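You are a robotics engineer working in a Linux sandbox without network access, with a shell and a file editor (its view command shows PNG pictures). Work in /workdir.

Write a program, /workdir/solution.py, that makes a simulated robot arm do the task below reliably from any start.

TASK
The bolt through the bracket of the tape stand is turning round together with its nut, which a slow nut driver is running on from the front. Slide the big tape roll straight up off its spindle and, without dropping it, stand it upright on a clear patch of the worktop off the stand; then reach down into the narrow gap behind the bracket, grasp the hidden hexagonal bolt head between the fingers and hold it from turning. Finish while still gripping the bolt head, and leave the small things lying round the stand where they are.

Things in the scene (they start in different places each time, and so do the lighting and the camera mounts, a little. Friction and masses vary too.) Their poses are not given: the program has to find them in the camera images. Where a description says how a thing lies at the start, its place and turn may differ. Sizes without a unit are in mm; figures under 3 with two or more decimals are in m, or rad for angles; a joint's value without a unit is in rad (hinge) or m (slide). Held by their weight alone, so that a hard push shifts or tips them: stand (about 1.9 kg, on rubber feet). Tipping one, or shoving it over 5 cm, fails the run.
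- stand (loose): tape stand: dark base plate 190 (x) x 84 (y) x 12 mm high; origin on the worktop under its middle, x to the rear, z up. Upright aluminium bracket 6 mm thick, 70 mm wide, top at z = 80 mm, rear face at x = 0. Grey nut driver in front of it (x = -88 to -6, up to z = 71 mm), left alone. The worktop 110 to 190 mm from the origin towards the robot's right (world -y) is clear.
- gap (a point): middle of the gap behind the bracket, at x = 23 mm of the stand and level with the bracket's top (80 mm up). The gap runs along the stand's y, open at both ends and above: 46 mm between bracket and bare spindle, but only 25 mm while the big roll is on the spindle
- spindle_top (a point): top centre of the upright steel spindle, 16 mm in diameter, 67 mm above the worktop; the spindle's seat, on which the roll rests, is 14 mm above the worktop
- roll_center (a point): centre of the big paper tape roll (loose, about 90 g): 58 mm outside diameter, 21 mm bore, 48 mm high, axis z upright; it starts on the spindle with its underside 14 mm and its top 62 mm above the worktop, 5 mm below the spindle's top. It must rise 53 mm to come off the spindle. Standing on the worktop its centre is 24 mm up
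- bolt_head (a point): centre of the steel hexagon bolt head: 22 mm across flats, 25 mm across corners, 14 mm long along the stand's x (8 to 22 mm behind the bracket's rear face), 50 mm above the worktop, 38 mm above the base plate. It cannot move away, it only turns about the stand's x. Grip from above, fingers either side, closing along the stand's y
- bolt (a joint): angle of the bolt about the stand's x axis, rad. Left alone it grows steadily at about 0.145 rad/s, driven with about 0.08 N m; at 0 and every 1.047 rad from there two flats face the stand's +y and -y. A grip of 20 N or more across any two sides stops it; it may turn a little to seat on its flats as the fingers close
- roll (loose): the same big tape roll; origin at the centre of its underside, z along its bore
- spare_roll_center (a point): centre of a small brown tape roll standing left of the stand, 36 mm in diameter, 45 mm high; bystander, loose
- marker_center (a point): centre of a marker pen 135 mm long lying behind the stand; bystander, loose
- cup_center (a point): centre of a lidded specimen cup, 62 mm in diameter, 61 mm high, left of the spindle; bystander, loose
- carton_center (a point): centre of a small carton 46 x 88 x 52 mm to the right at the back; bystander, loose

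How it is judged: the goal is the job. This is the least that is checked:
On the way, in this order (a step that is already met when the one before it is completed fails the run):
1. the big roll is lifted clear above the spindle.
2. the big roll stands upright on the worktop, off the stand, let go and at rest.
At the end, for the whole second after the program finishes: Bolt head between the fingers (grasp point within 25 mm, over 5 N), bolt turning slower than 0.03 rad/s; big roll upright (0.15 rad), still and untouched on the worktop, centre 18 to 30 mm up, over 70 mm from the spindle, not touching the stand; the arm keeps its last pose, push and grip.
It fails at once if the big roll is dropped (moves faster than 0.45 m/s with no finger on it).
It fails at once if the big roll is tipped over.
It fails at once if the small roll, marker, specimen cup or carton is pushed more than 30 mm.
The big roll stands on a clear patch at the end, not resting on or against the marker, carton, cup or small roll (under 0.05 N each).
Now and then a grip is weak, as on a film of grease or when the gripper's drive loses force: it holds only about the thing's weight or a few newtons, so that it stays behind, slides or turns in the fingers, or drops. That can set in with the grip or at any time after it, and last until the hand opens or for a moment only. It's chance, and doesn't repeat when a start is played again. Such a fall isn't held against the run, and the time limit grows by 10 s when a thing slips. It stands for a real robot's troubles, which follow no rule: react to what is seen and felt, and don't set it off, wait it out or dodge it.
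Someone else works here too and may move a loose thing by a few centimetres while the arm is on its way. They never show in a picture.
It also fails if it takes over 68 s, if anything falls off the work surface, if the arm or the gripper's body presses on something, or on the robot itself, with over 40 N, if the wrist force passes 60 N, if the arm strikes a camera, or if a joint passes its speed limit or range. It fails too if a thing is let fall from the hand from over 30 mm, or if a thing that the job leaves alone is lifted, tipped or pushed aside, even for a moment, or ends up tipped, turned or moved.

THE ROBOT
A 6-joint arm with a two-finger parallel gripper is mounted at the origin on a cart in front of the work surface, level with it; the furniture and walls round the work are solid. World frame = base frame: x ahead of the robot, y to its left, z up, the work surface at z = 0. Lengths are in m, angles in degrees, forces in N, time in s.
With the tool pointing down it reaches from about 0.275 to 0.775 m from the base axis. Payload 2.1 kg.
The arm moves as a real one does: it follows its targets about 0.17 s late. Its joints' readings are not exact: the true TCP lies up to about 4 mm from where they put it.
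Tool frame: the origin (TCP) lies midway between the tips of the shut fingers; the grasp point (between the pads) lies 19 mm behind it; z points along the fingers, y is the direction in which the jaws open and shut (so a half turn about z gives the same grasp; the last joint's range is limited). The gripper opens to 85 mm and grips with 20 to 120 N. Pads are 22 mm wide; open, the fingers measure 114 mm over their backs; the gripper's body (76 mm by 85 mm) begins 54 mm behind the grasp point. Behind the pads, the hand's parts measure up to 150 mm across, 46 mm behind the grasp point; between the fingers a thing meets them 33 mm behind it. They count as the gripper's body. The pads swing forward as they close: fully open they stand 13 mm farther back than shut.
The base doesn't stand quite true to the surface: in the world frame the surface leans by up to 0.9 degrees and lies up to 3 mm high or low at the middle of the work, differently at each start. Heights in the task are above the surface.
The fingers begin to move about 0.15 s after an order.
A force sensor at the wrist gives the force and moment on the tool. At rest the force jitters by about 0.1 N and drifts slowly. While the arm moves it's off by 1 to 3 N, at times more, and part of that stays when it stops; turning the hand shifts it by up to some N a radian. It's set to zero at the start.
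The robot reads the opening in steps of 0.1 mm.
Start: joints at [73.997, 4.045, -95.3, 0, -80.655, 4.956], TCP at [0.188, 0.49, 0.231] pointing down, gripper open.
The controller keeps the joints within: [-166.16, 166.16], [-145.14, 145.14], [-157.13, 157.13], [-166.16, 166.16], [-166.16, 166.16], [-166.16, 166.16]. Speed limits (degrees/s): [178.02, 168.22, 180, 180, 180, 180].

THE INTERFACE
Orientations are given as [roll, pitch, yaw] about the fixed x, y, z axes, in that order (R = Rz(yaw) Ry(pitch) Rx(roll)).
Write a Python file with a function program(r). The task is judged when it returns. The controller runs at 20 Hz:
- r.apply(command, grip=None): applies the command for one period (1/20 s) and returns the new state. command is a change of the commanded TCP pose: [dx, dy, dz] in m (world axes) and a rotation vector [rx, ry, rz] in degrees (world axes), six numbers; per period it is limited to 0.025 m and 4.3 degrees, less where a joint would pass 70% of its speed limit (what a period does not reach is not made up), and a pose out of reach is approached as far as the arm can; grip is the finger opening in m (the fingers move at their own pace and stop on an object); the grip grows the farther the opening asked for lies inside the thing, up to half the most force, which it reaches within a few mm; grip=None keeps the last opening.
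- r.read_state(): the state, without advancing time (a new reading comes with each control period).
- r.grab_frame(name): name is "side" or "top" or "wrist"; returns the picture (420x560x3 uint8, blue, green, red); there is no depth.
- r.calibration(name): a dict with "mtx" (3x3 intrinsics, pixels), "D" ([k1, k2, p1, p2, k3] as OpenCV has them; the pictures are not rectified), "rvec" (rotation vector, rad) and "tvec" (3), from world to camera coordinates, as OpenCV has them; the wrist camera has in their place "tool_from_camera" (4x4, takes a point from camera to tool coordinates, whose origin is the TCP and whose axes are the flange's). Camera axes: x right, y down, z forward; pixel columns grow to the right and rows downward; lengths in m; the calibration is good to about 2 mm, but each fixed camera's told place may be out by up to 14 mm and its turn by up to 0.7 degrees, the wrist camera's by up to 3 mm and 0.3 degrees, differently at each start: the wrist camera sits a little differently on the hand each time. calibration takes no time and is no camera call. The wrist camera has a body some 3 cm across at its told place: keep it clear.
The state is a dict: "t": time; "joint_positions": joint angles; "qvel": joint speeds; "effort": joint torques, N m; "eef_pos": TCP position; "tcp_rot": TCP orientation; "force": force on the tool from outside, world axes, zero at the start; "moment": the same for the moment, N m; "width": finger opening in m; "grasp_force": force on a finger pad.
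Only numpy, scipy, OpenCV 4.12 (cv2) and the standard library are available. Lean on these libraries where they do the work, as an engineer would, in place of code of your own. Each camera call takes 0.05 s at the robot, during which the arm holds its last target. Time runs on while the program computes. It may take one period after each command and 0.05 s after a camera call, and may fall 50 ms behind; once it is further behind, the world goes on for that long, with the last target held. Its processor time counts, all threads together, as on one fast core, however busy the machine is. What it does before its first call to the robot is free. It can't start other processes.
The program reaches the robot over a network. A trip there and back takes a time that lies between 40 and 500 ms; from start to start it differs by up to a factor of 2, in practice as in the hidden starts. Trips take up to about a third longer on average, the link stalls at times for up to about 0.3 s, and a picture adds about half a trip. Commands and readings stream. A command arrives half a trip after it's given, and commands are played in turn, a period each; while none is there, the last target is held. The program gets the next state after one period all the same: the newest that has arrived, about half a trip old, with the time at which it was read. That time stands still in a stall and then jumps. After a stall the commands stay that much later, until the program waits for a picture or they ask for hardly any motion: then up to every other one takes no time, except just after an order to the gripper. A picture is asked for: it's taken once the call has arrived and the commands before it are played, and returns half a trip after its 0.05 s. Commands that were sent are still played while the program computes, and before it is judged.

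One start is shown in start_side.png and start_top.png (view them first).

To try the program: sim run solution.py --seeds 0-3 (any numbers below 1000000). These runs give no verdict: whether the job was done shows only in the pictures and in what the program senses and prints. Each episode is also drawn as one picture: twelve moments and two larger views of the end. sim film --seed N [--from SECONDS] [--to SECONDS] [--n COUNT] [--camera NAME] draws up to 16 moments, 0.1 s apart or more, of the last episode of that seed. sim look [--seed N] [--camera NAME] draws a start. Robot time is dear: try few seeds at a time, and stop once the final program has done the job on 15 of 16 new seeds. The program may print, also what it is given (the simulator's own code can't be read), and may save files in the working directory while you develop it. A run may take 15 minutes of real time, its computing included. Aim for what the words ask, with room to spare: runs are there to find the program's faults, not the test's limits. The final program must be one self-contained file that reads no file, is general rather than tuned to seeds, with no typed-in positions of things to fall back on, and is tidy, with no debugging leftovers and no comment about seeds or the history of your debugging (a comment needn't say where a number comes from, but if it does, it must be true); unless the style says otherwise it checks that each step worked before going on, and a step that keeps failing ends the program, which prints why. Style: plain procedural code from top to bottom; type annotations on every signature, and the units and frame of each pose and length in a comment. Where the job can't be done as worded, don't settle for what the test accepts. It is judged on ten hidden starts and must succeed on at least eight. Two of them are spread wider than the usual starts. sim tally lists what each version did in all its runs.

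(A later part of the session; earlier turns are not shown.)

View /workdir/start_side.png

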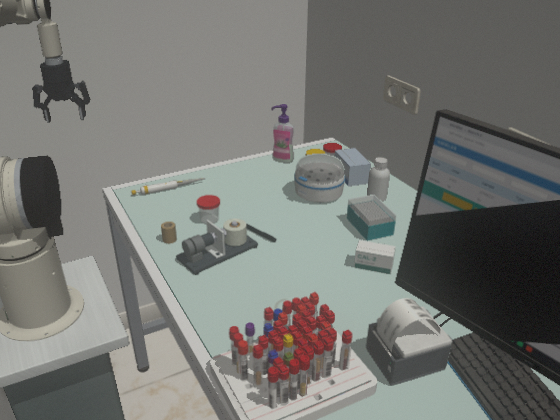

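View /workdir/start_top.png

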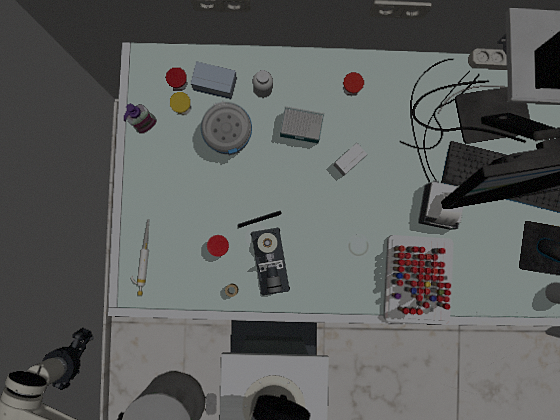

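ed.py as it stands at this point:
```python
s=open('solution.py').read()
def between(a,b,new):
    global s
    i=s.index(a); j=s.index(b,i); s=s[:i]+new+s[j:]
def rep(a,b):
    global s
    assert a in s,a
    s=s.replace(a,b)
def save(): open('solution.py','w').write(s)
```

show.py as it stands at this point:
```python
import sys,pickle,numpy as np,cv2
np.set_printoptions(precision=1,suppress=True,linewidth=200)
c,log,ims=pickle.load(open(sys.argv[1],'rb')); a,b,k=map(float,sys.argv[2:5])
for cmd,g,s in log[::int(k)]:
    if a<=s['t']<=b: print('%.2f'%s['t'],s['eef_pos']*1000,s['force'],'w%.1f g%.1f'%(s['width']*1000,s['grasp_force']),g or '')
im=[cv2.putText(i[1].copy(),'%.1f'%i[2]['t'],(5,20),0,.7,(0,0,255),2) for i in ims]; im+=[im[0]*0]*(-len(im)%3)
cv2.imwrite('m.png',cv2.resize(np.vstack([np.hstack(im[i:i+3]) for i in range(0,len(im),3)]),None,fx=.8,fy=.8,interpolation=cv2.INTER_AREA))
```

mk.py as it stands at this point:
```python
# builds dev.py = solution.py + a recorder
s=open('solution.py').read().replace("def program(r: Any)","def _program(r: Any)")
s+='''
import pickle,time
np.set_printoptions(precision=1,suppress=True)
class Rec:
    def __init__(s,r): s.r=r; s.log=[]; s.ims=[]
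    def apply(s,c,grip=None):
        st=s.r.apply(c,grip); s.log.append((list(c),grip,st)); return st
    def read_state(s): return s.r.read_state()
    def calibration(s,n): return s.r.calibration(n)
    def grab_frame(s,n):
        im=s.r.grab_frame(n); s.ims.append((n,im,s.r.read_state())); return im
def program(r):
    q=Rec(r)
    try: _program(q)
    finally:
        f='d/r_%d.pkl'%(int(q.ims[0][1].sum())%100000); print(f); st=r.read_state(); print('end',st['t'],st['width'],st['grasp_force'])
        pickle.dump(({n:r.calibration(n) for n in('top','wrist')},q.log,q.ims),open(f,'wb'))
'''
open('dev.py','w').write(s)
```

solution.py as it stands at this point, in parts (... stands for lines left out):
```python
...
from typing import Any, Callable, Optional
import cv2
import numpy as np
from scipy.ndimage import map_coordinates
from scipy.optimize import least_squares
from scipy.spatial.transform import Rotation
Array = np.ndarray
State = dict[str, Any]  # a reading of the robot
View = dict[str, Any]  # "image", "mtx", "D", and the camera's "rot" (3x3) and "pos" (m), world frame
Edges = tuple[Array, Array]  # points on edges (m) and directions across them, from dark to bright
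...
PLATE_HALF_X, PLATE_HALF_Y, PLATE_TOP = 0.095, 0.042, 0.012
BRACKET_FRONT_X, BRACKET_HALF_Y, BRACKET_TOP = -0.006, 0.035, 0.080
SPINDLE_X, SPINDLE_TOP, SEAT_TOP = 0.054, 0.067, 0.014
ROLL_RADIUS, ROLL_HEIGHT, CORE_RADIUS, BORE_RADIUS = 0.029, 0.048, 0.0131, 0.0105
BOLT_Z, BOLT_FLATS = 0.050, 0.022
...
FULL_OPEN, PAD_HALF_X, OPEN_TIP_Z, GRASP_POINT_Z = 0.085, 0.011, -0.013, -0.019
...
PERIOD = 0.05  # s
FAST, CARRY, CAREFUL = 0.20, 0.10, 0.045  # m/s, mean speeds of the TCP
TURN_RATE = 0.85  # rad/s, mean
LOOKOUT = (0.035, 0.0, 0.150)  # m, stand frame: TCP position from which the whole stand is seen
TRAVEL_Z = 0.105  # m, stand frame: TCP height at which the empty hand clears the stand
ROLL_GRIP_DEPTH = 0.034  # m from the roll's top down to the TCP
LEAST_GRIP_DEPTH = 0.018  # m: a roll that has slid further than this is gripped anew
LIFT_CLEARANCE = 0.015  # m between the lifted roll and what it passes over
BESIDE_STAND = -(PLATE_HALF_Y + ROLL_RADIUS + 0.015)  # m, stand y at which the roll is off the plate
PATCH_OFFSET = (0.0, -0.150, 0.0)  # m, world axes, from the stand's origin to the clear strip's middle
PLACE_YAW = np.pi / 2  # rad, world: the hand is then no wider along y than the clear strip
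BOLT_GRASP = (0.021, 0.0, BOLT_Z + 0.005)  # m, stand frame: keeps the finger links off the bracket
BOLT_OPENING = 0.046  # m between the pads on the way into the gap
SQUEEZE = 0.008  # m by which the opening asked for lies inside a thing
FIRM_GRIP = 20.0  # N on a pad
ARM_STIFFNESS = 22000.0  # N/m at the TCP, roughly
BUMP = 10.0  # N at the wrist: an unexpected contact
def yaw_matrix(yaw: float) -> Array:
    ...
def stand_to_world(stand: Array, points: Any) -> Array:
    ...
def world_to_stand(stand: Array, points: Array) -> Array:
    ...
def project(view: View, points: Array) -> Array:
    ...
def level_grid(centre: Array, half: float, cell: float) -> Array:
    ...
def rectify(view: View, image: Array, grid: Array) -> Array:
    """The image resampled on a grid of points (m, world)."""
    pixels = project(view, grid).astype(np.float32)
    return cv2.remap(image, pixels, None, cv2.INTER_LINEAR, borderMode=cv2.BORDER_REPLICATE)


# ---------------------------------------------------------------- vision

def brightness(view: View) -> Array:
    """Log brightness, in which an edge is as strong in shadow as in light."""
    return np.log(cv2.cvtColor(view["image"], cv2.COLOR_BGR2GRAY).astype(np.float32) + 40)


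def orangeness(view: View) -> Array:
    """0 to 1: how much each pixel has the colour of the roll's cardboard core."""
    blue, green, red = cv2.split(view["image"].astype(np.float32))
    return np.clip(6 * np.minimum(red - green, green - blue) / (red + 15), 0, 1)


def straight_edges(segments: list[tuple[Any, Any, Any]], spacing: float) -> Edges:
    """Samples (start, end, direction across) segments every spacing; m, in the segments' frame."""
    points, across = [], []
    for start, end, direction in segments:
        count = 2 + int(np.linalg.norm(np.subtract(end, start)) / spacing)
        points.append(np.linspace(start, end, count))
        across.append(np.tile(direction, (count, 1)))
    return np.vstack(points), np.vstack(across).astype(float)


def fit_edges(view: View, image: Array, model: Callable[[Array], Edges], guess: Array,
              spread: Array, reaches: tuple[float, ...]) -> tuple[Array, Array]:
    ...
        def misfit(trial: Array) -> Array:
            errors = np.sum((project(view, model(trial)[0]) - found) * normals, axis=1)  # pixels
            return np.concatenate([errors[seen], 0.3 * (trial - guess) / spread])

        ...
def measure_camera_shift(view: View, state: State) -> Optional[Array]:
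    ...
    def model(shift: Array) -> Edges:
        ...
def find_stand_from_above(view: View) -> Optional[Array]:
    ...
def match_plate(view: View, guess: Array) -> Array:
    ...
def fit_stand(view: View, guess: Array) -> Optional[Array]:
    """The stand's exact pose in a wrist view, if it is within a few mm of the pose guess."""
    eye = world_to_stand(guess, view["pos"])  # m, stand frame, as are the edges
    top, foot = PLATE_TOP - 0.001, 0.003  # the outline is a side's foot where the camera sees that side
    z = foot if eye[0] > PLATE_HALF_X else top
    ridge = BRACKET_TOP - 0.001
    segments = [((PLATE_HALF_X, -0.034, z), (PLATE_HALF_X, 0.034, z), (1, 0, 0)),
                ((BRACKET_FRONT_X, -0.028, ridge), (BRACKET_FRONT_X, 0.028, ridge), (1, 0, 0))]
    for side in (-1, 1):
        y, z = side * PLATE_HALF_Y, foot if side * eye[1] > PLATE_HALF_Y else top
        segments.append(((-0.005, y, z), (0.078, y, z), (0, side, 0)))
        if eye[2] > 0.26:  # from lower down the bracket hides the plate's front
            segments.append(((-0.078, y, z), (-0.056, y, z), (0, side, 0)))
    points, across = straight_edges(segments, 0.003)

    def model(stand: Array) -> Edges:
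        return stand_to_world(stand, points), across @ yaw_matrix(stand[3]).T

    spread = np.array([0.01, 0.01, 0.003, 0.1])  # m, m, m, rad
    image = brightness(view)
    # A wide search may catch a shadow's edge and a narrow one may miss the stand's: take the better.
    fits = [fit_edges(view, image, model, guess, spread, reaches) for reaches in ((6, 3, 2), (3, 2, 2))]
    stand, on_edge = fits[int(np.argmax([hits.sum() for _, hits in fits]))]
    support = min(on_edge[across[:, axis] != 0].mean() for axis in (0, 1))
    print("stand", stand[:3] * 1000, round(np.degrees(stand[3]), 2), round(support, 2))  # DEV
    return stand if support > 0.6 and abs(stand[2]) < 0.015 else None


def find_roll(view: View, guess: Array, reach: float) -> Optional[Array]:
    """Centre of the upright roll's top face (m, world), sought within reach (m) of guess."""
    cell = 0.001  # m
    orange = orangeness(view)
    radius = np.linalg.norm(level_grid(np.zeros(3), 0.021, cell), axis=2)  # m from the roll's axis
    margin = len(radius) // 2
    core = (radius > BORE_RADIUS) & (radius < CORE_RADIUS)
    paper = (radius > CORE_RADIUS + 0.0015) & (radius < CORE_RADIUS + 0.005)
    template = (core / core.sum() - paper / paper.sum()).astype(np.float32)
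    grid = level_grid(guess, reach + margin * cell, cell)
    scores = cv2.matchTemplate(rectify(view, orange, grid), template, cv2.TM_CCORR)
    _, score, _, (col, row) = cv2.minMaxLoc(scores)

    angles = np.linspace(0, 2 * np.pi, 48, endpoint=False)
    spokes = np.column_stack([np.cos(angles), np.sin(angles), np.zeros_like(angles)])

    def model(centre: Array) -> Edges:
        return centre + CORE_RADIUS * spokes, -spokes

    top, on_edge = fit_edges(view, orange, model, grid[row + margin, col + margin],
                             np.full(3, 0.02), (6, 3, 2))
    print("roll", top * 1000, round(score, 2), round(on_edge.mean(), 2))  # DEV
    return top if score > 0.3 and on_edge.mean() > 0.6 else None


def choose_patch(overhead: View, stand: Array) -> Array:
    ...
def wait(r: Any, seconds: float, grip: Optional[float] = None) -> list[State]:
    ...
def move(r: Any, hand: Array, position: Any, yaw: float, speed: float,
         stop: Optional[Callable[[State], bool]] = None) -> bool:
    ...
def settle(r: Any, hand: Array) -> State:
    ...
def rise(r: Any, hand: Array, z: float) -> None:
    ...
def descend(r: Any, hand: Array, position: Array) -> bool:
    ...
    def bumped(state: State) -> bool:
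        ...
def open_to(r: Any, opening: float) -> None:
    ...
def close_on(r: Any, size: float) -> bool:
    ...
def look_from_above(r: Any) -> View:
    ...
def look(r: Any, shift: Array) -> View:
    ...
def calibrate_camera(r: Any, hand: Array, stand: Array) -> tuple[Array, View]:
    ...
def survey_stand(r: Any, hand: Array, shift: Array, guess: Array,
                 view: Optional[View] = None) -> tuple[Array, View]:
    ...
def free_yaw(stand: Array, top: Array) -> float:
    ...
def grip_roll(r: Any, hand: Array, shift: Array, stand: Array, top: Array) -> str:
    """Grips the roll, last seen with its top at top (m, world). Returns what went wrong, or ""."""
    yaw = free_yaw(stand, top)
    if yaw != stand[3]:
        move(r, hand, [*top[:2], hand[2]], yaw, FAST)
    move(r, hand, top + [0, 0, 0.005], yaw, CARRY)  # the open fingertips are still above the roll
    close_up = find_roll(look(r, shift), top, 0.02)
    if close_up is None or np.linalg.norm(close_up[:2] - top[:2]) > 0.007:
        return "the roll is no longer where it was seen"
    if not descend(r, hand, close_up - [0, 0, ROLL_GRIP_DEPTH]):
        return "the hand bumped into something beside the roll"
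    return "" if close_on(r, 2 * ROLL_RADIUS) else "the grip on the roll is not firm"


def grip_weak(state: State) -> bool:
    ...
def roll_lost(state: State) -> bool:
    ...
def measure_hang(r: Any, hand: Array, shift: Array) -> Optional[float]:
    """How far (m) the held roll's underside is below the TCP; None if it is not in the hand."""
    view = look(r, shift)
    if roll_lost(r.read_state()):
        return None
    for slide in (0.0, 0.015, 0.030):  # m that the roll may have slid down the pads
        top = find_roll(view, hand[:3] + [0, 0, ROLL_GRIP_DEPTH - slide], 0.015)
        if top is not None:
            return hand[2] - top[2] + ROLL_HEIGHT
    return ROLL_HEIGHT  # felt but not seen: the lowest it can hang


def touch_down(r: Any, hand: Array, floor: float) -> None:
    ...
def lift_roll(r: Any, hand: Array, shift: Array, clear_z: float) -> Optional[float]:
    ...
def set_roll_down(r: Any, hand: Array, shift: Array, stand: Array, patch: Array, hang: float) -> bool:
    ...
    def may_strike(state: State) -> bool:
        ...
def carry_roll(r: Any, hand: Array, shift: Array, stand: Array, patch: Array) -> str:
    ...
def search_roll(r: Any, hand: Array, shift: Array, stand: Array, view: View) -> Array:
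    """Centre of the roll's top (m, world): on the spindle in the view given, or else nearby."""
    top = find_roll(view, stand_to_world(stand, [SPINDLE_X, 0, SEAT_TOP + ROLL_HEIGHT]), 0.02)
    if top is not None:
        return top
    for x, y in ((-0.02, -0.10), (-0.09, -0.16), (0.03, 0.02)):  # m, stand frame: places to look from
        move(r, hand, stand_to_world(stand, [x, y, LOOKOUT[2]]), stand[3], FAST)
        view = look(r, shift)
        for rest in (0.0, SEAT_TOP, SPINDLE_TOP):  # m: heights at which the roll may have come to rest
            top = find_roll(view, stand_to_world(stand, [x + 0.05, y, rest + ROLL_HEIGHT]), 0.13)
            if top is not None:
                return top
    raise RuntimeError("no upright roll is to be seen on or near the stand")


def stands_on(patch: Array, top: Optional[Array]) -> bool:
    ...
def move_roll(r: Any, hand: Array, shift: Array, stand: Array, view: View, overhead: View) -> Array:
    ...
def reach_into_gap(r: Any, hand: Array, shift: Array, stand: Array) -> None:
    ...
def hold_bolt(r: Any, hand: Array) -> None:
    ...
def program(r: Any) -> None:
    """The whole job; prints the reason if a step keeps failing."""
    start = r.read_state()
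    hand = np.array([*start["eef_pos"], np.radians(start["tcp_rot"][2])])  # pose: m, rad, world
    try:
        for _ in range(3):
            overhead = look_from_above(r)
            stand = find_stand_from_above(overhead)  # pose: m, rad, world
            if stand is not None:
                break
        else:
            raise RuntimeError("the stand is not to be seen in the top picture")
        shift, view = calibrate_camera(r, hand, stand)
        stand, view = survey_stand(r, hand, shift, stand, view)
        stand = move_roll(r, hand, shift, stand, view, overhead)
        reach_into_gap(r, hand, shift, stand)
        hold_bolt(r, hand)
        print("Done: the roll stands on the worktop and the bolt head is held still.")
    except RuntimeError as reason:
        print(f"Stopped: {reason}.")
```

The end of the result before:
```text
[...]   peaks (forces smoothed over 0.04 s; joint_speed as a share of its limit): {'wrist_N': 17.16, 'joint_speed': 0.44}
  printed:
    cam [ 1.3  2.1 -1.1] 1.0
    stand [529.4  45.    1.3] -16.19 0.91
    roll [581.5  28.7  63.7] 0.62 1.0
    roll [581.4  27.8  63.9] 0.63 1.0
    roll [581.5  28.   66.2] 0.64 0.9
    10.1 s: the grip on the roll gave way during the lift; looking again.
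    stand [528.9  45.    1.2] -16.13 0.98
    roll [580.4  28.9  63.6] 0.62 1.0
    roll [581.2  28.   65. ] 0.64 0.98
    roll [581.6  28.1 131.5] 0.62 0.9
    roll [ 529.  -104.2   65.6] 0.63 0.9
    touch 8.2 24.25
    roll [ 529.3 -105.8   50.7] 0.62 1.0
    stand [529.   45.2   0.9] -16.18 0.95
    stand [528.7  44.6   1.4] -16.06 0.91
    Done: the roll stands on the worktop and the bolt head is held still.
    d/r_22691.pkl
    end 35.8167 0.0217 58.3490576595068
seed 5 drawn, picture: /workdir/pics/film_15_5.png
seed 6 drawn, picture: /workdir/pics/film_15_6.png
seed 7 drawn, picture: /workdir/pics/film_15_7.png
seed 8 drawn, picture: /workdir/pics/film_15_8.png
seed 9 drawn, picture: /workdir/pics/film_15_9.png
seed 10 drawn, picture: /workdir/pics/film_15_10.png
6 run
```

```bash
cd /workdir; cat > off3.py <<'E'
import pickle,glob,numpy as np,cv2,solution as S
from solution import *
exec(open('off.py').read().split('for f in')[0])
S.print=lambda *a:None
rng=np.random.default_rng(0)
for f in sorted(glob.glob('d/r_*')):
    c,log,ims=pickle.load(open(f,'rb')); R=cv2.Rodrigues(c['top']['rvec'])[0]
    tv=dict(image=ims[0][1],mtx=c['top']['mtx'],D=c['top']['D'],rot=R.T,pos=-R.T@c['top']['tvec'])
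    g=find_stand_from_above(tv); _,im,s=ims[1]
    sh=measure_camera_shift(wv(c['wrist'],im,s,0),s); v=wv(c['wrist'],im,s,sh); st=fit_stand(v,match_plate(v,g))
    sp=stand_to_world(st,[.054,0,.062]); top=find_roll(v,sp,.02); bad=[0,0,0,0]; err=np.zeros(3)
    for k in range(12):
        gain=rng.uniform(.55,1.3)*rng.uniform(.92,1.08,3); i2=np.clip(im*gain+rng.normal(0,2,im.shape),0,255).astype(np.uint8)
        v2=wv(c['wrist'],i2,s,sh); g2=st+rng.uniform(-1,1,4)*[.055,.055,.005,.25]
        for j,(a,b) in enumerate(((measure_camera_shift(wv(c['wrist'],i2,s,0),s),sh),(fit_stand(v2,match_plate(v2,g2)),st),(find_roll(v2,sp,.02),top))):
            if a is None: bad[j]+=1
            else: err[j]=max(err[j],np.abs(a-b)[:3].max()*1000)
        a=rng.uniform(0,6.3); m=fit_stand(wv(c['wrist'],*ims[-1][1:],sh),st+[.02*np.cos(a),.02*np.sin(a),0,0]); bad[3]+=m is not None
    G=level_grid(top,.02,.0005); rr=np.linalg.norm(G-top,axis=2); P=rectify(v,im,G)
    print(f,bad,err,'core',np.median(P[(rr>.011)&(rr<.0125)],0),'paper',np.median(P[(rr>.015)&(rr<.02)],0),(choose_patch(tv,st)-st[:3])*1000)
E
python3 off3.py
python3 - <<'E'
s=open('dev.py').read()
for name,cond,off in (('inj1',"st['eef_pos'][2]>.07 and st['eef_pos'][1]<s.y0-.03",[.04,-.025,0,.15]),('inj2',"st['eef_pos'][2]>.07 and st['eef_pos'][1]<s.y0-.004",[-.035,.035,0,-.15])):
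    t=s.replace("        st=s.r.apply(c,grip); s.log",f"""        st=s.r.read_state()
        if st['grasp_force']>30 and not hasattr(s,'y0'): s.y0=st['eef_pos'][1]; s.k=0
        if hasattr(s,'y0') and (s.k or {cond}):
            s.k+=1
            if s.k<6: grip=.062
            if s.k==6: grip=.05; print('injected drop',st['t'])
        st=s.r.apply(c,grip); s.log""").replace("        shift, view = calibrate_camera(r, hand, stand)",f"        stand=stand+{off}\n        shift, view = calibrate_camera(r, hand, stand)").replace("d/r_","d/i_")
    open(name+'.py','w').write(t)
E
sim run inj1.py --seeds 9; sim run inj2.py --seeds 7
```

```text
d/r_21550.pkl [0, 0, 0, 0] [0.13 0.16 6.26] core [23.  45.5 70. ] paper [76. 88. 94.] [   0. -150.    0.]
d/r_22691.pkl [0, 0, 0, 0] [0.1  0.08 4.23] core [ 40.  75. 107.] paper [136. 156. 166.] [   0. -150.    0.]
d/r_24551.pkl [0, 0, 0, 0] [0.06 0.19 4.23] core [31. 61. 86.] paper [107. 118. 128.] [   0. -150.    0.]
d/r_29204.pkl [0, 0, 0, 0] [0.07 0.09 4.86] core [ 58.  92. 122.] paper [158. 164. 165.] [   0. -150.    0.]
d/r_30607.pkl [0, 0, 0, 0] [0.13 0.13 3.99] core [ 50.  82. 112.] paper [171. 174. 172.] [   0. -150.    0.]
d/r_43107.pkl [0, 0, 0, 0] [0.08 0.18 4.65] core [20. 40. 55.] paper [ 87.  94. 101.] [   0. -150.    0.]
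d/r_45531.pkl [0, 0, 0, 0] [0.06 0.09 3.12] core [ 64. 108. 154.] paper [162. 177. 184.] [   0. -150.    0.]
seed 9: ran (42.79 s, 0.31 s of it while the program computed)
  peaks (forces smoothed over 0.04 s; joint_speed as a share of its limit): {'wrist_N': 17.56, 'joint_speed': 0.47}
  printed:
    cam [-0.4 -0.9  0.9] 0.97
    stand [584.3  11.2  -1.8] 12.67 0.99
    roll [637.2  23.5  59.4] 0.78 1.0
    roll [636.5  23.5  60.2] 0.83 1.0
    roll [637.   23.9 129. ] 0.81 0.92
    injected drop 11.6167
    14.8 s: the roll slipped out on the way to the worktop; looking again.
    stand [584.6  11.9  -1. ] 12.49 0.93
    roll [647.3   5.6  61. ] 0.0 0.0
    roll [663.1 -91.3  43.4] 0.83 1.0
    roll [662.2 -91.4  45.8] 0.82 1.0
    roll [661.9 -90.2  76.1] 0.81 0.94
    roll [ 584.6 -136.5   63.2] 0.81 0.94
    touch 6.0 29.9667
    roll [ 585.7 -138.8   44.7] 0.77 1.0
    stand [584.4  11.9  -1.4] 12.46 0.95
    stand [583.8  11.3  -1.4] 12.69 0.98
    Done: the roll stands on the worktop and the bolt head is held still.
    d/i_29204.pkl
    end 41.2417 0.021948000000000002 58.29954497516155
seed 9 drawn, picture: /workdir/pics/film_16_9.png
1 run
seed 7: ran (49.7 s, 0.77 s of it while the program computed)
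  peaks (forces smoothed over 0.04 s; joint_speed as a share of its limit): {'wrist_N': 18.03, 'joint_speed': 0.45}
  printed:
    cam [-0.5  1.1  1.1] 0.99
    stand [560.  143.9   2.7] -12.74 0.95
    roll [611.9 131.1  63.5] 0.8 1.0
    roll [611.7 130.4  64.8] 0.65 1.0
    roll [612.1 130.2 132.7] 0.64 0.92
    injected drop 9.7833
    13.1 s: the roll slipped out on the way to the worktop; looking again.
    stand [559.4 143.7   2.7] -12.59 0.89
    roll [592.1 131.9  64.7] 0.0 0.0
    roll [578.8   9.   39.8] 0.15 0.46
    roll [578.8   8.9  39.3] 0.14 0.46
    roll [584.5  17.6  90.7] 0.11 0.25
    roll [574.6  28.   68.6] 0.14 0.42
    roll [573.9  27.6  70.9] 0.14 0.44
    roll [562.8  10.8 106.7] 0.12 0.29
    roll [579.7 235.1  84.4] 0.44 0.62
    roll [562.7 255.1  84.4] 0.02 0.0
    23.4 s: the roll is no longer where it was seen; looking again.
    stand [559.3 143.4   2.5] -12.58 0.82
    roll [622.  124.7  64.5] 0.0 0.0
    roll [579.3   9.7  43. ] 0.15 0.44
    roll [579.3   9.8  42.7] 0.14 0.46
    roll [589.8  26.4 141.4] 0.12 0.21
    roll [574.7  28.3  67. ] 0.14 0.4
    roll [574.8  28.4  66.7] 0.14 0.35
    roll [562.4  10.4 107.4] 0.12 0.38
    roll [579.4 235.3  83.6] 0.44 0.62
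    roll [562.4 255.3  83.6] 0.02 0.0
    34.4 s: the roll is no longer where it was seen; looking again.
    stand [559.3 143.4   2.6] -12.55 0.91
    roll [592.  146.7  64.6] 0.0 0.0
    roll [579.3   9.3  41.3] 0.15 0.46
    roll [579.3   9.5  42.1] 0.14 0.44
    roll [589.4  25.7 136.6] 0.12 0.27
    roll [575.7  28.5  65.5] 0.14 0.4
    roll [575.6  28.5  65.8] 0.14 0.42
    roll [562.1  10.5 110.2] 0.12 0.21
    roll [580.3 234.5  85.9] 0.44 0.6
    roll [561.3 254.5  85.9] 0.01 0.0
    45.5 s: the roll is no longer where it was seen; looking again.
    stand [559.3 143.4   2.5] -12.55 0.91
    Stopped: the roll is no longer where it was seen.
    d/i_43107.pkl
    end 48.3 0.08494 0.0
seed 7 drawn, picture: /workdir/pics/film_17_7.png
1 run
Traceback (most recent call last):
  File "/workdir/off3.py", line 11, in <module>
    sp=stand_to_world(st,[.054,0,.062]); top=find_roll(v,sp,.02); bad=[0,0,0,0]; err=np.zeros(3)
  File "/workdir/solution.py", line 61, in stand_to_world
    return np.asarray(points) @ yaw_matrix(stand[3]).T + stand[:3]
                                           ~~~~~^^^
TypeError: 'NoneType' object is not subscriptable
```

```bash
cd /workdir; cat > off4.py <<'E'
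import pickle,glob,numpy as np,cv2,solution as S
from solution import *
exec(open('off.py').read().split('for f in')[0])
fe=S.fit_edges; pts=[]
def w(view,image,model,*a):
    p,s=fe(view,image,model,*a); pts.append((project(view,model(p)[0]),s)); print(p*1000,s.mean());return p,s
c,log,ims=pickle.load(open('d/r_63554.pkl','rb')); _,im,s=ims[1]
sh=measure_camera_shift(wv(c['wrist'],im,s,0),s); v=wv(c['wrist'],im,s,sh); S.fit_edges=w
fit_stand(v,match_plate(v,np.array([.522,.061,0,.07])))
o=cv2.resize((255*(im/255)**.6).astype(np.uint8)[120:350,220:370],None,fx=4,fy=4,interpolation=cv2.INTER_CUBIC)
for p,k in zip(*pts[0]): cv2.circle(o,tuple(np.round((p-[220,120]+.5)*4-.5).astype(int)),1,(0,255,0) if k else (0,0,255),-1)
c,log,ims=pickle.load(open('d/i_43107.pkl','rb'))
b=np.vstack([np.hstack([ims[4][1],ims[5][1]]),np.hstack([ims[6][1],ims[7][1]]),np.zeros((80,1120,3),np.uint8)])
cv2.imwrite('m.png',np.hstack([o,b]))
E
python3 off4.py
```

View /workdir/m.png

```text
cam [-0.72  0.18  1.67] 1.0
[522.07  61.05  -4.13  64.05] 0.8416666666666667
[522.06  61.09  -3.91  62.71] 0.8416666666666667
stand [522.07  61.05  -4.13] 3.67 0.57
```

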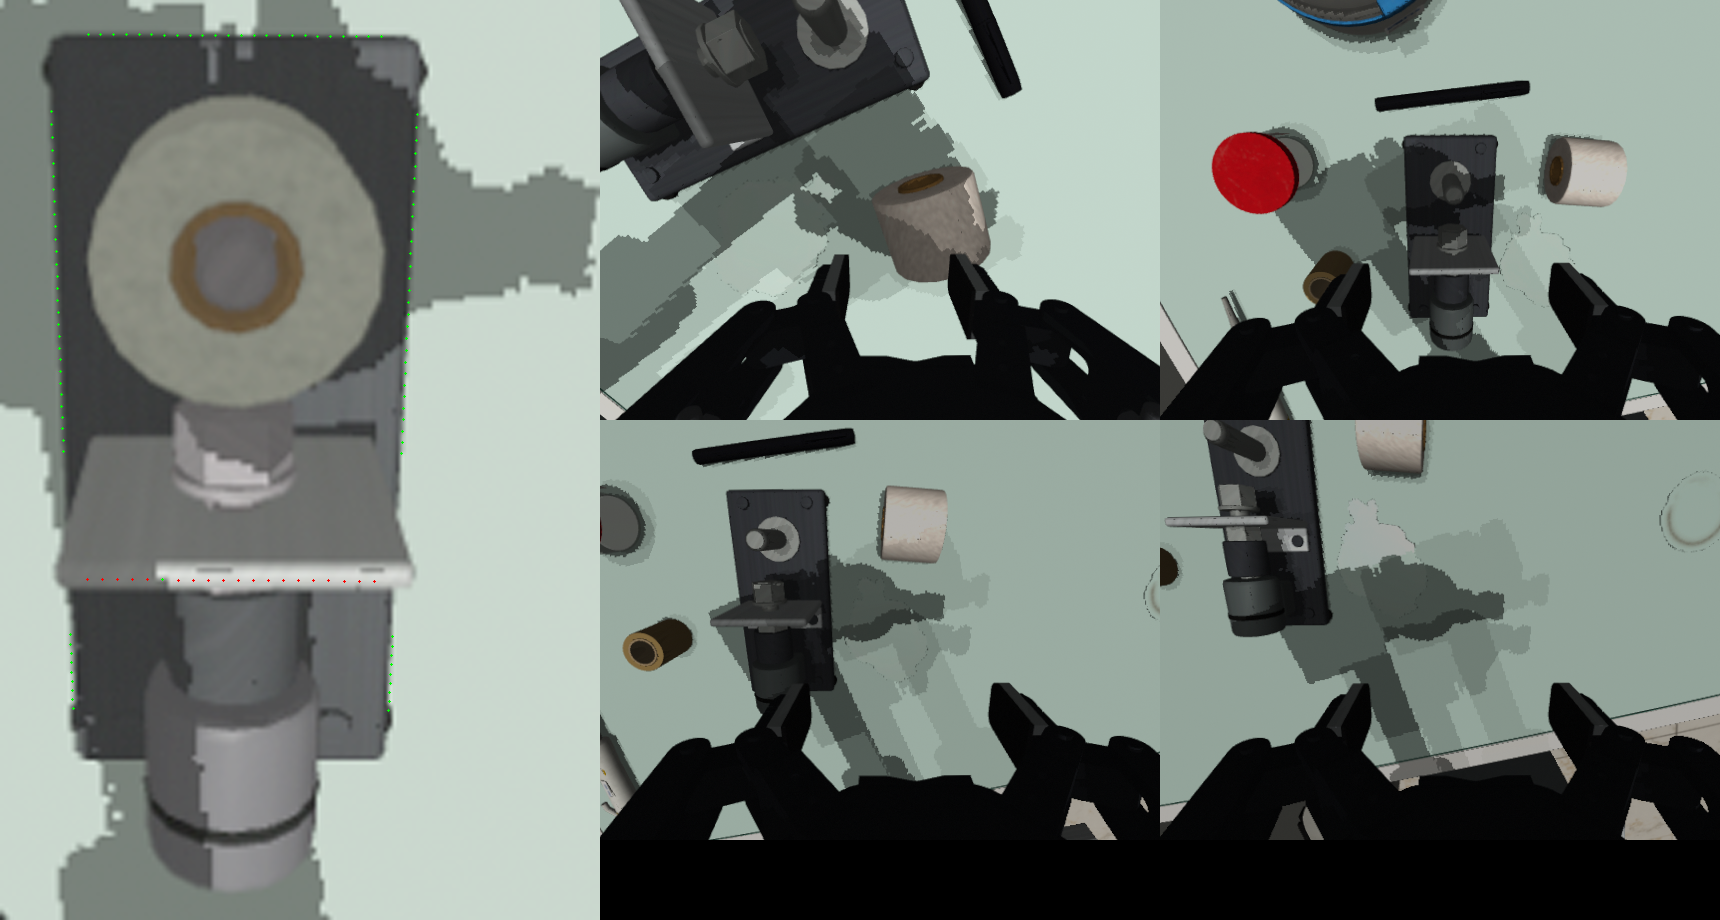

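```bash
cd /workdir; cat > off5.py <<'E'
import pickle,glob,numpy as np,cv2,solution as S
from solution import *
exec(open('off.py').read().split('for f in')[0]); np.set_printoptions(precision=1)
L=[];S.print=lambda *a:L.append(a)
for f in sorted(glob.glob('d/r_*')):
    c,log,ims=pickle.load(open(f,'rb')); R=cv2.Rodrigues(c['top']['rvec'])[0]
    g=find_stand_from_above(dict(image=ims[0][1],mtx=c['top']['mtx'],D=c['top']['D'],rot=R.T,pos=-R.T@c['top']['tvec'])); _,im,s=ims[1]
    sh=measure_camera_shift(wv(c['wrist'],im,s,0),s); L.clear()
    for i in (1,-2): v=wv(c['wrist'],*ims[i][1:],sh); st=fit_stand(v,match_plate(v,g))
    fit_stand(wv(c['wrist'],*ims[-1][1:],sh),st)
    sp=stand_to_world(st,[.054,0,.062])
    t=[world_to_stand(st,find_roll(wv(c['wrist'],*ims[i][1:],sh),sp,.02))*1000 for i in (1,2)]
    print(f[4:9],[float(l[3]) for l in L],L[0][1]-L[1][1],L[2][1]-L[1][1],*t,L[3][2])
E
python3 off5.py; python3 - <<'E'
from ed import *
between("def brightness","def straight_edges",'''def brightness(view: View) -> Array:
    """Compressed brightness, so that edges in shadow count nearly as much as those in light."""
    return 1.6 * np.log(cv2.cvtColor(view["image"], cv2.COLOR_BGR2GRAY).astype(np.float32) + 100)


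def orangeness(view: View) -> Array:
    """About 0.8 on the roll's cardboard core, in light or shadow, and near 0 on grey or red things."""
    blue, green, red = cv2.split(view["image"].astype(np.float32))
    return np.log((np.minimum(red, 1.4 * green) + 10) / (blue + 10))


''')
rep('''            segments.append(((-0.078, y, z), (-0.056, y, z), (0, side, 0)))
''','''            segments += [((-0.078, y, z), (-0.056, y, z), (0, side, 0)),
                         ((-PLATE_HALF_X, side * 0.028, top), (-PLATE_HALF_X, side * 0.038, top), (-1, 0, 0))]
''')
between("    def model(stand: Array)","    image = brightness(view)",'''    pivot = np.array(BOLT_GRASP)  # the worktop's slight lean is fitted about it, so the pose is true there

    def model(params: Array) -> Edges:
        leaning = points + np.cross([params[4], params[5], 0.0], points - pivot)
        return stand_to_world(params, leaning), across @ yaw_matrix(params[3]).T

    level = np.array([*guess, 0.0, 0.0])  # the pose, then the lean about the stand's x and y (rad)
    spread = np.array([0.02, 0.02, 0.006, 0.2, 0.007, 0.007])  # m, m, m, rad, rad, rad
''')
rep("model, guess, spread, reaches) for","model, level, spread, reaches) for")
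rep("return stand if support > 0.6 and","return stand[:4] if support > 0.55 and")
rep("return np.concatenate([errors[seen], 0.3 * (trial - guess) / spread])","""# The prior is split over several rows so that the robust loss does not discount it.
            return np.concatenate([errors[seen], np.repeat(0.15 * (trial - guess) / spread, 16)])""")
rep("score > 0.3 and on_edge.mean() > 0.6","score > 0.3 and on_edge.mean() > 0.72")
rep("""            if top is not None:
                return top
    raise""","""            if top is not None and abs(top[2] - stand[2] - rest - ROLL_HEIGHT) < 0.012:
                return top
    raise""")
rep("np.linalg.norm(close_up[:2] - top[:2]) > 0.007","np.any(np.abs(close_up - top) > [0.006, 0.006, 0.012])")
save()
E
echo; python3 off5.py; python3 off3.py | cut -c1-50; for f in 21550 22691; do python3 show.py d/r_$f.pkl 7 9.3 3;echo; done
```

```text
21550 [0.89, 0.95, 0.93, 1.0, 1.0] [ 1.1 -0.6  0.2] [-0.3 -0.3  0.2] [55.5 -1.2 62.9] [55.6 -0.4 64.1] 0.59
22691 [0.91, 0.95, 0.91, 1.0, 1.0] [ 0.5 -0.2  0.5] [-0.3 -0.6  0.5] [55.  -1.2 62.7] [55.2 -2.1 63. ] 0.61
24551 [0.89, 0.95, 0.91, 1.0, 1.0] [ 0.4 -0.3  0.2] [-0.3 -0.5 -0.1] [53.7 -1.7 61.1] [54.2 -1.9 62.9] 0.64
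29204 [1.0, 0.95, 0.98, 1.0, 1.0] [ 0.2 -0.2  0.2] [-0.4 -0.4  0.6] [54.1  0.1 60.5] [53.6  0.1 61.9] 0.83
30607 [0.93, 0.95, 0.98, 1.0, 1.0] [ 0.3 -0.5 -0. ] [-0.2 -0.4  0.4] [54.4 -0.8 59.6] [54.6 -1.2 62.7] 0.83
43107 [0.98, 0.95, 0.95, 1.0, 1.0] [ 0.3 -0.3  0.3] [-0.3 -0.4 -0.3] [53.6 -1.  59.7] [53.9 -1.4 62. ] 0.63
45531 [0.89, 0.95, 0.95, 1.0, 0.98] [0.4 0.1 0.8] [-0.1 -0.5  0.6] [54.4 -0.9 62.6] [55.3 -1.1 64.9] 0.71
63554 [0.57, 0.86, 0.55, 1.0, 1.0] [ 0.5 -0.6 -1.9] [ 0.1 -1.3  1. ] [52.3 -1.  57.3] [52.5 -1.5 60.8] 0.83
63611 [0.91, 0.95, 0.98, 1.0, 1.0] [ 0.9 -0.8  0.2] [-0.2 -0.5  0.2] [55.6 -1.2 60.9] [55.  -1.2 62.2] 0.88
76341 [0.91, 0.95, 0.91, 1.0, 0.96] [ 0.3 -0.3  0.1] [-0.3 -0.7  0.7] [54.7 -0.9 61. ] [55.  -1.6 62.9] 0.89
99315 [0.86, 0.91, 0.86, 1.0, 1.0] [ 0.3 -0.2  0.1] [-0.2 -0.5  0.4] [53.8 -0.9 59.8] [54.1 -1.  62.1] 0.89

21550 [0.93, 0.98, 0.95, 1.0, 1.0] [ 1.1 -0.6 -0.1] [-0.7 -0.5 -0.7] [54.4 -1.3 56.7] [53.9 -0.6 60.6] 0.54
22691 [0.91, 0.98, 0.91, 1.0, 1.0] [ 0.4 -0.2  0.4] [-0.9 -0.4 -0.7] [53.5 -1.4 56.3] [53.5 -2.1 59.6] 0.51
24551 [0.93, 0.98, 0.98, 1.0, 1.0] [ 0.4 -0.2  0.4] [-0.6 -0.5 -0.5] [53.1 -1.5 56.7] [52.9 -1.8 60.2] 0.65
29204 [1.0, 0.98, 0.98, 1.0, 1.0] [ 0.2 -0.3  0.2] [-0.8 -0.5 -0.1] [53.  -0.2 56.8] [52.4 -0.1 59.8] 0.51
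30607 [0.94, 0.96, 0.98, 1.0, 1.0] [ 0.3 -0.5 -0. ] [-0.6 -0.3 -0.3] [53.8 -0.9 56.3] [53.6 -1.3 60.5] 0.53
43107 [0.96, 0.96, 0.95, 1.0, 1.0] [ 0.2 -0.3 -0.1] [-0.8 -0.4 -0.9] [52.7 -1.1 55.2] [53.2 -1.3 60.5] 0.53
45531 [0.88, 0.98, 0.98, 1.0, 1.0] [0.3 0.2 0.7] [-0.5 -0.7 -0.2] [53.4 -1.4 57.7] [53.5 -1.2 61.3] 0.53
63554 [0.96, 0.94, 0.84, 1.0, 1.0] [ 0.2 -0.4  0. ] [-0.8 -0.7 -0.6] [52.6 -0.9 56. ] [52.8 -1.4 61.1] 0.49
63611 [0.94, 0.96, 0.95, 1.0, 1.0] [ 0.9 -0.7  0.3] [-0.5 -0.4 -0.5] [54.8 -1.2 57.2] [54.2 -1.1 60.6] 0.65
76341 [0.93, 0.95, 0.91, 1.0, 1.0] [ 0.3 -0.4  0.2] [-1.  -0.3 -0.6] [53.8 -0.8 56.8] [54.2 -1.5 61.2] 0.53
99315 [0.89, 0.85, 0.77, 1.0, 1.0] [ 0.3 -0.5  0.3] [-1.1 -0.2 -1. ] [53.  -1.1 56.4] [53.3 -1.  60.5] 0.62
d/r_21550.pkl [0, 0, 0, 0] [0.11 0.06 0.81] core [
d/r_22691.pkl [0, 0, 0, 0] [0.1  0.16 0.6 ] core [
d/r_24551.pkl [0, 0, 0, 0] [0.11 0.13 0.54] core [
d/r_29204.pkl [0, 0, 0, 0] [0.05 0.13 0.77] core [
d/r_30607.pkl [0, 0, 0, 0] [0.05 0.06 1.14] core [
d/r_43107.pkl [0, 0, 0, 0] [0.13 0.08 0.94] core [
d/r_45531.pkl [0, 0, 0, 0] [0.05 0.06 0.9 ] core [
d/r_63554.pkl [0, 0, 0, 0] [0.09 0.12 1.41] core [
d/r_63611.pkl [0, 0, 0, 0] [0.07 0.06 0.67] core [
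d/r_76341.pkl [0, 0, 0, 0] [0.05 0.13 1.44] core [
d/r_99315.pkl [0, 0, 0, 0] [0.06 0.18 0.91] core [
7.04 [575.4 158.8  29.7] [-1.2  3.2 -0.1] w64.9 g0.0 0.054363636363636364
7.22 [575.4 158.8  29.7] [-1.3  3.1 -0.2] w60.4 g0.0 0.05
7.35 [575.5 158.8  29.9] [-4.9  2.7 20.7] w57.0 g43.6 
7.49 [575.6 158.8  30.2] [-5.2  2.  17. ] w56.3 g59.9 
7.65 [575.4 158.8  29.7] [-1.6  3.3 -0.7] w56.4 g11.8 
7.82 [575.4 158.8  29.7] [-1.   3.   0.8] w56.4 g8.1 
8.32 [575.1 158.8  30. ] [-1.4  3.1 -0.5] w56.4 g8.0 
8.47 [575.1 158.8  30.3] [-1.3  3.1 -0.8] w56.4 g8.0 0.085
8.62 [575.2 158.8  30.3] [-1.4  3.1 -0.6] w56.4 g8.0 0.085
8.78 [575.2 158.8  30.4] [-1.5  3.1  0.1] w63.5 g0.0 0.085
8.93 [575.3 158.9  30.5] [-1.4  3.1  0.1] w84.2 g0.0 0.085
9.08 [575.3 158.9  30.6] [-1.3  3.2  0.1] w84.9 g0.0 
9.23 [575.3 158.9  30.6] [-1.4  3.2 -0.2] w84.9 g0.0 

7.11 [581.6  28.   30.5] [ 1.2  0.9 -0.2] w85.4 g0.0 0.06454545454545454
7.25 [581.5  28.   30.4] [ 1.4  0.8 -0.1] w73.2 g0.0 0.060181818181818184
7.41 [581.5  28.   30.3] [1.4 0.9 0. ] w65.5 g0.0 0.05581818181818182
7.56 [581.5  28.   30.3] [1.4 0.9 0.1] w61.1 g0.0 0.051454545454545454
7.69 [581.5  28.   30.3] [0.9 1.5 4.8] w57.4 g5.7 
7.86 [581.6  28.   30.7] [-2.6  1.6 15.9] w55.9 g60.1 
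8.00 [581.6  28.   30.4] [ 1.4  0.7 -0.6] w56.3 g19.7 
8.16 [581.5  28.   30.2] [1.6 1.1 0.4] w56.5 g4.4 
8.32 [581.5  28.   30.2] [1.7 1.  0.3] w56.5 g4.3 
8.78 [581.2  27.9  30.8] [ 1.1  0.9 -0.3] w56.5 g4.2 0.085
8.93 [581.2  27.9  30.9] [ 1.   0.8 -0.2] w56.5 g4.2 0.085
9.08 [581.2  27.9  31. ] [1.2 0.9 0.4] w61.1 g0.0 0.085
9.22 [581.3  27.9  31. ] [1.2 0.8 0.1] w80.6 g0.0 0.085
```

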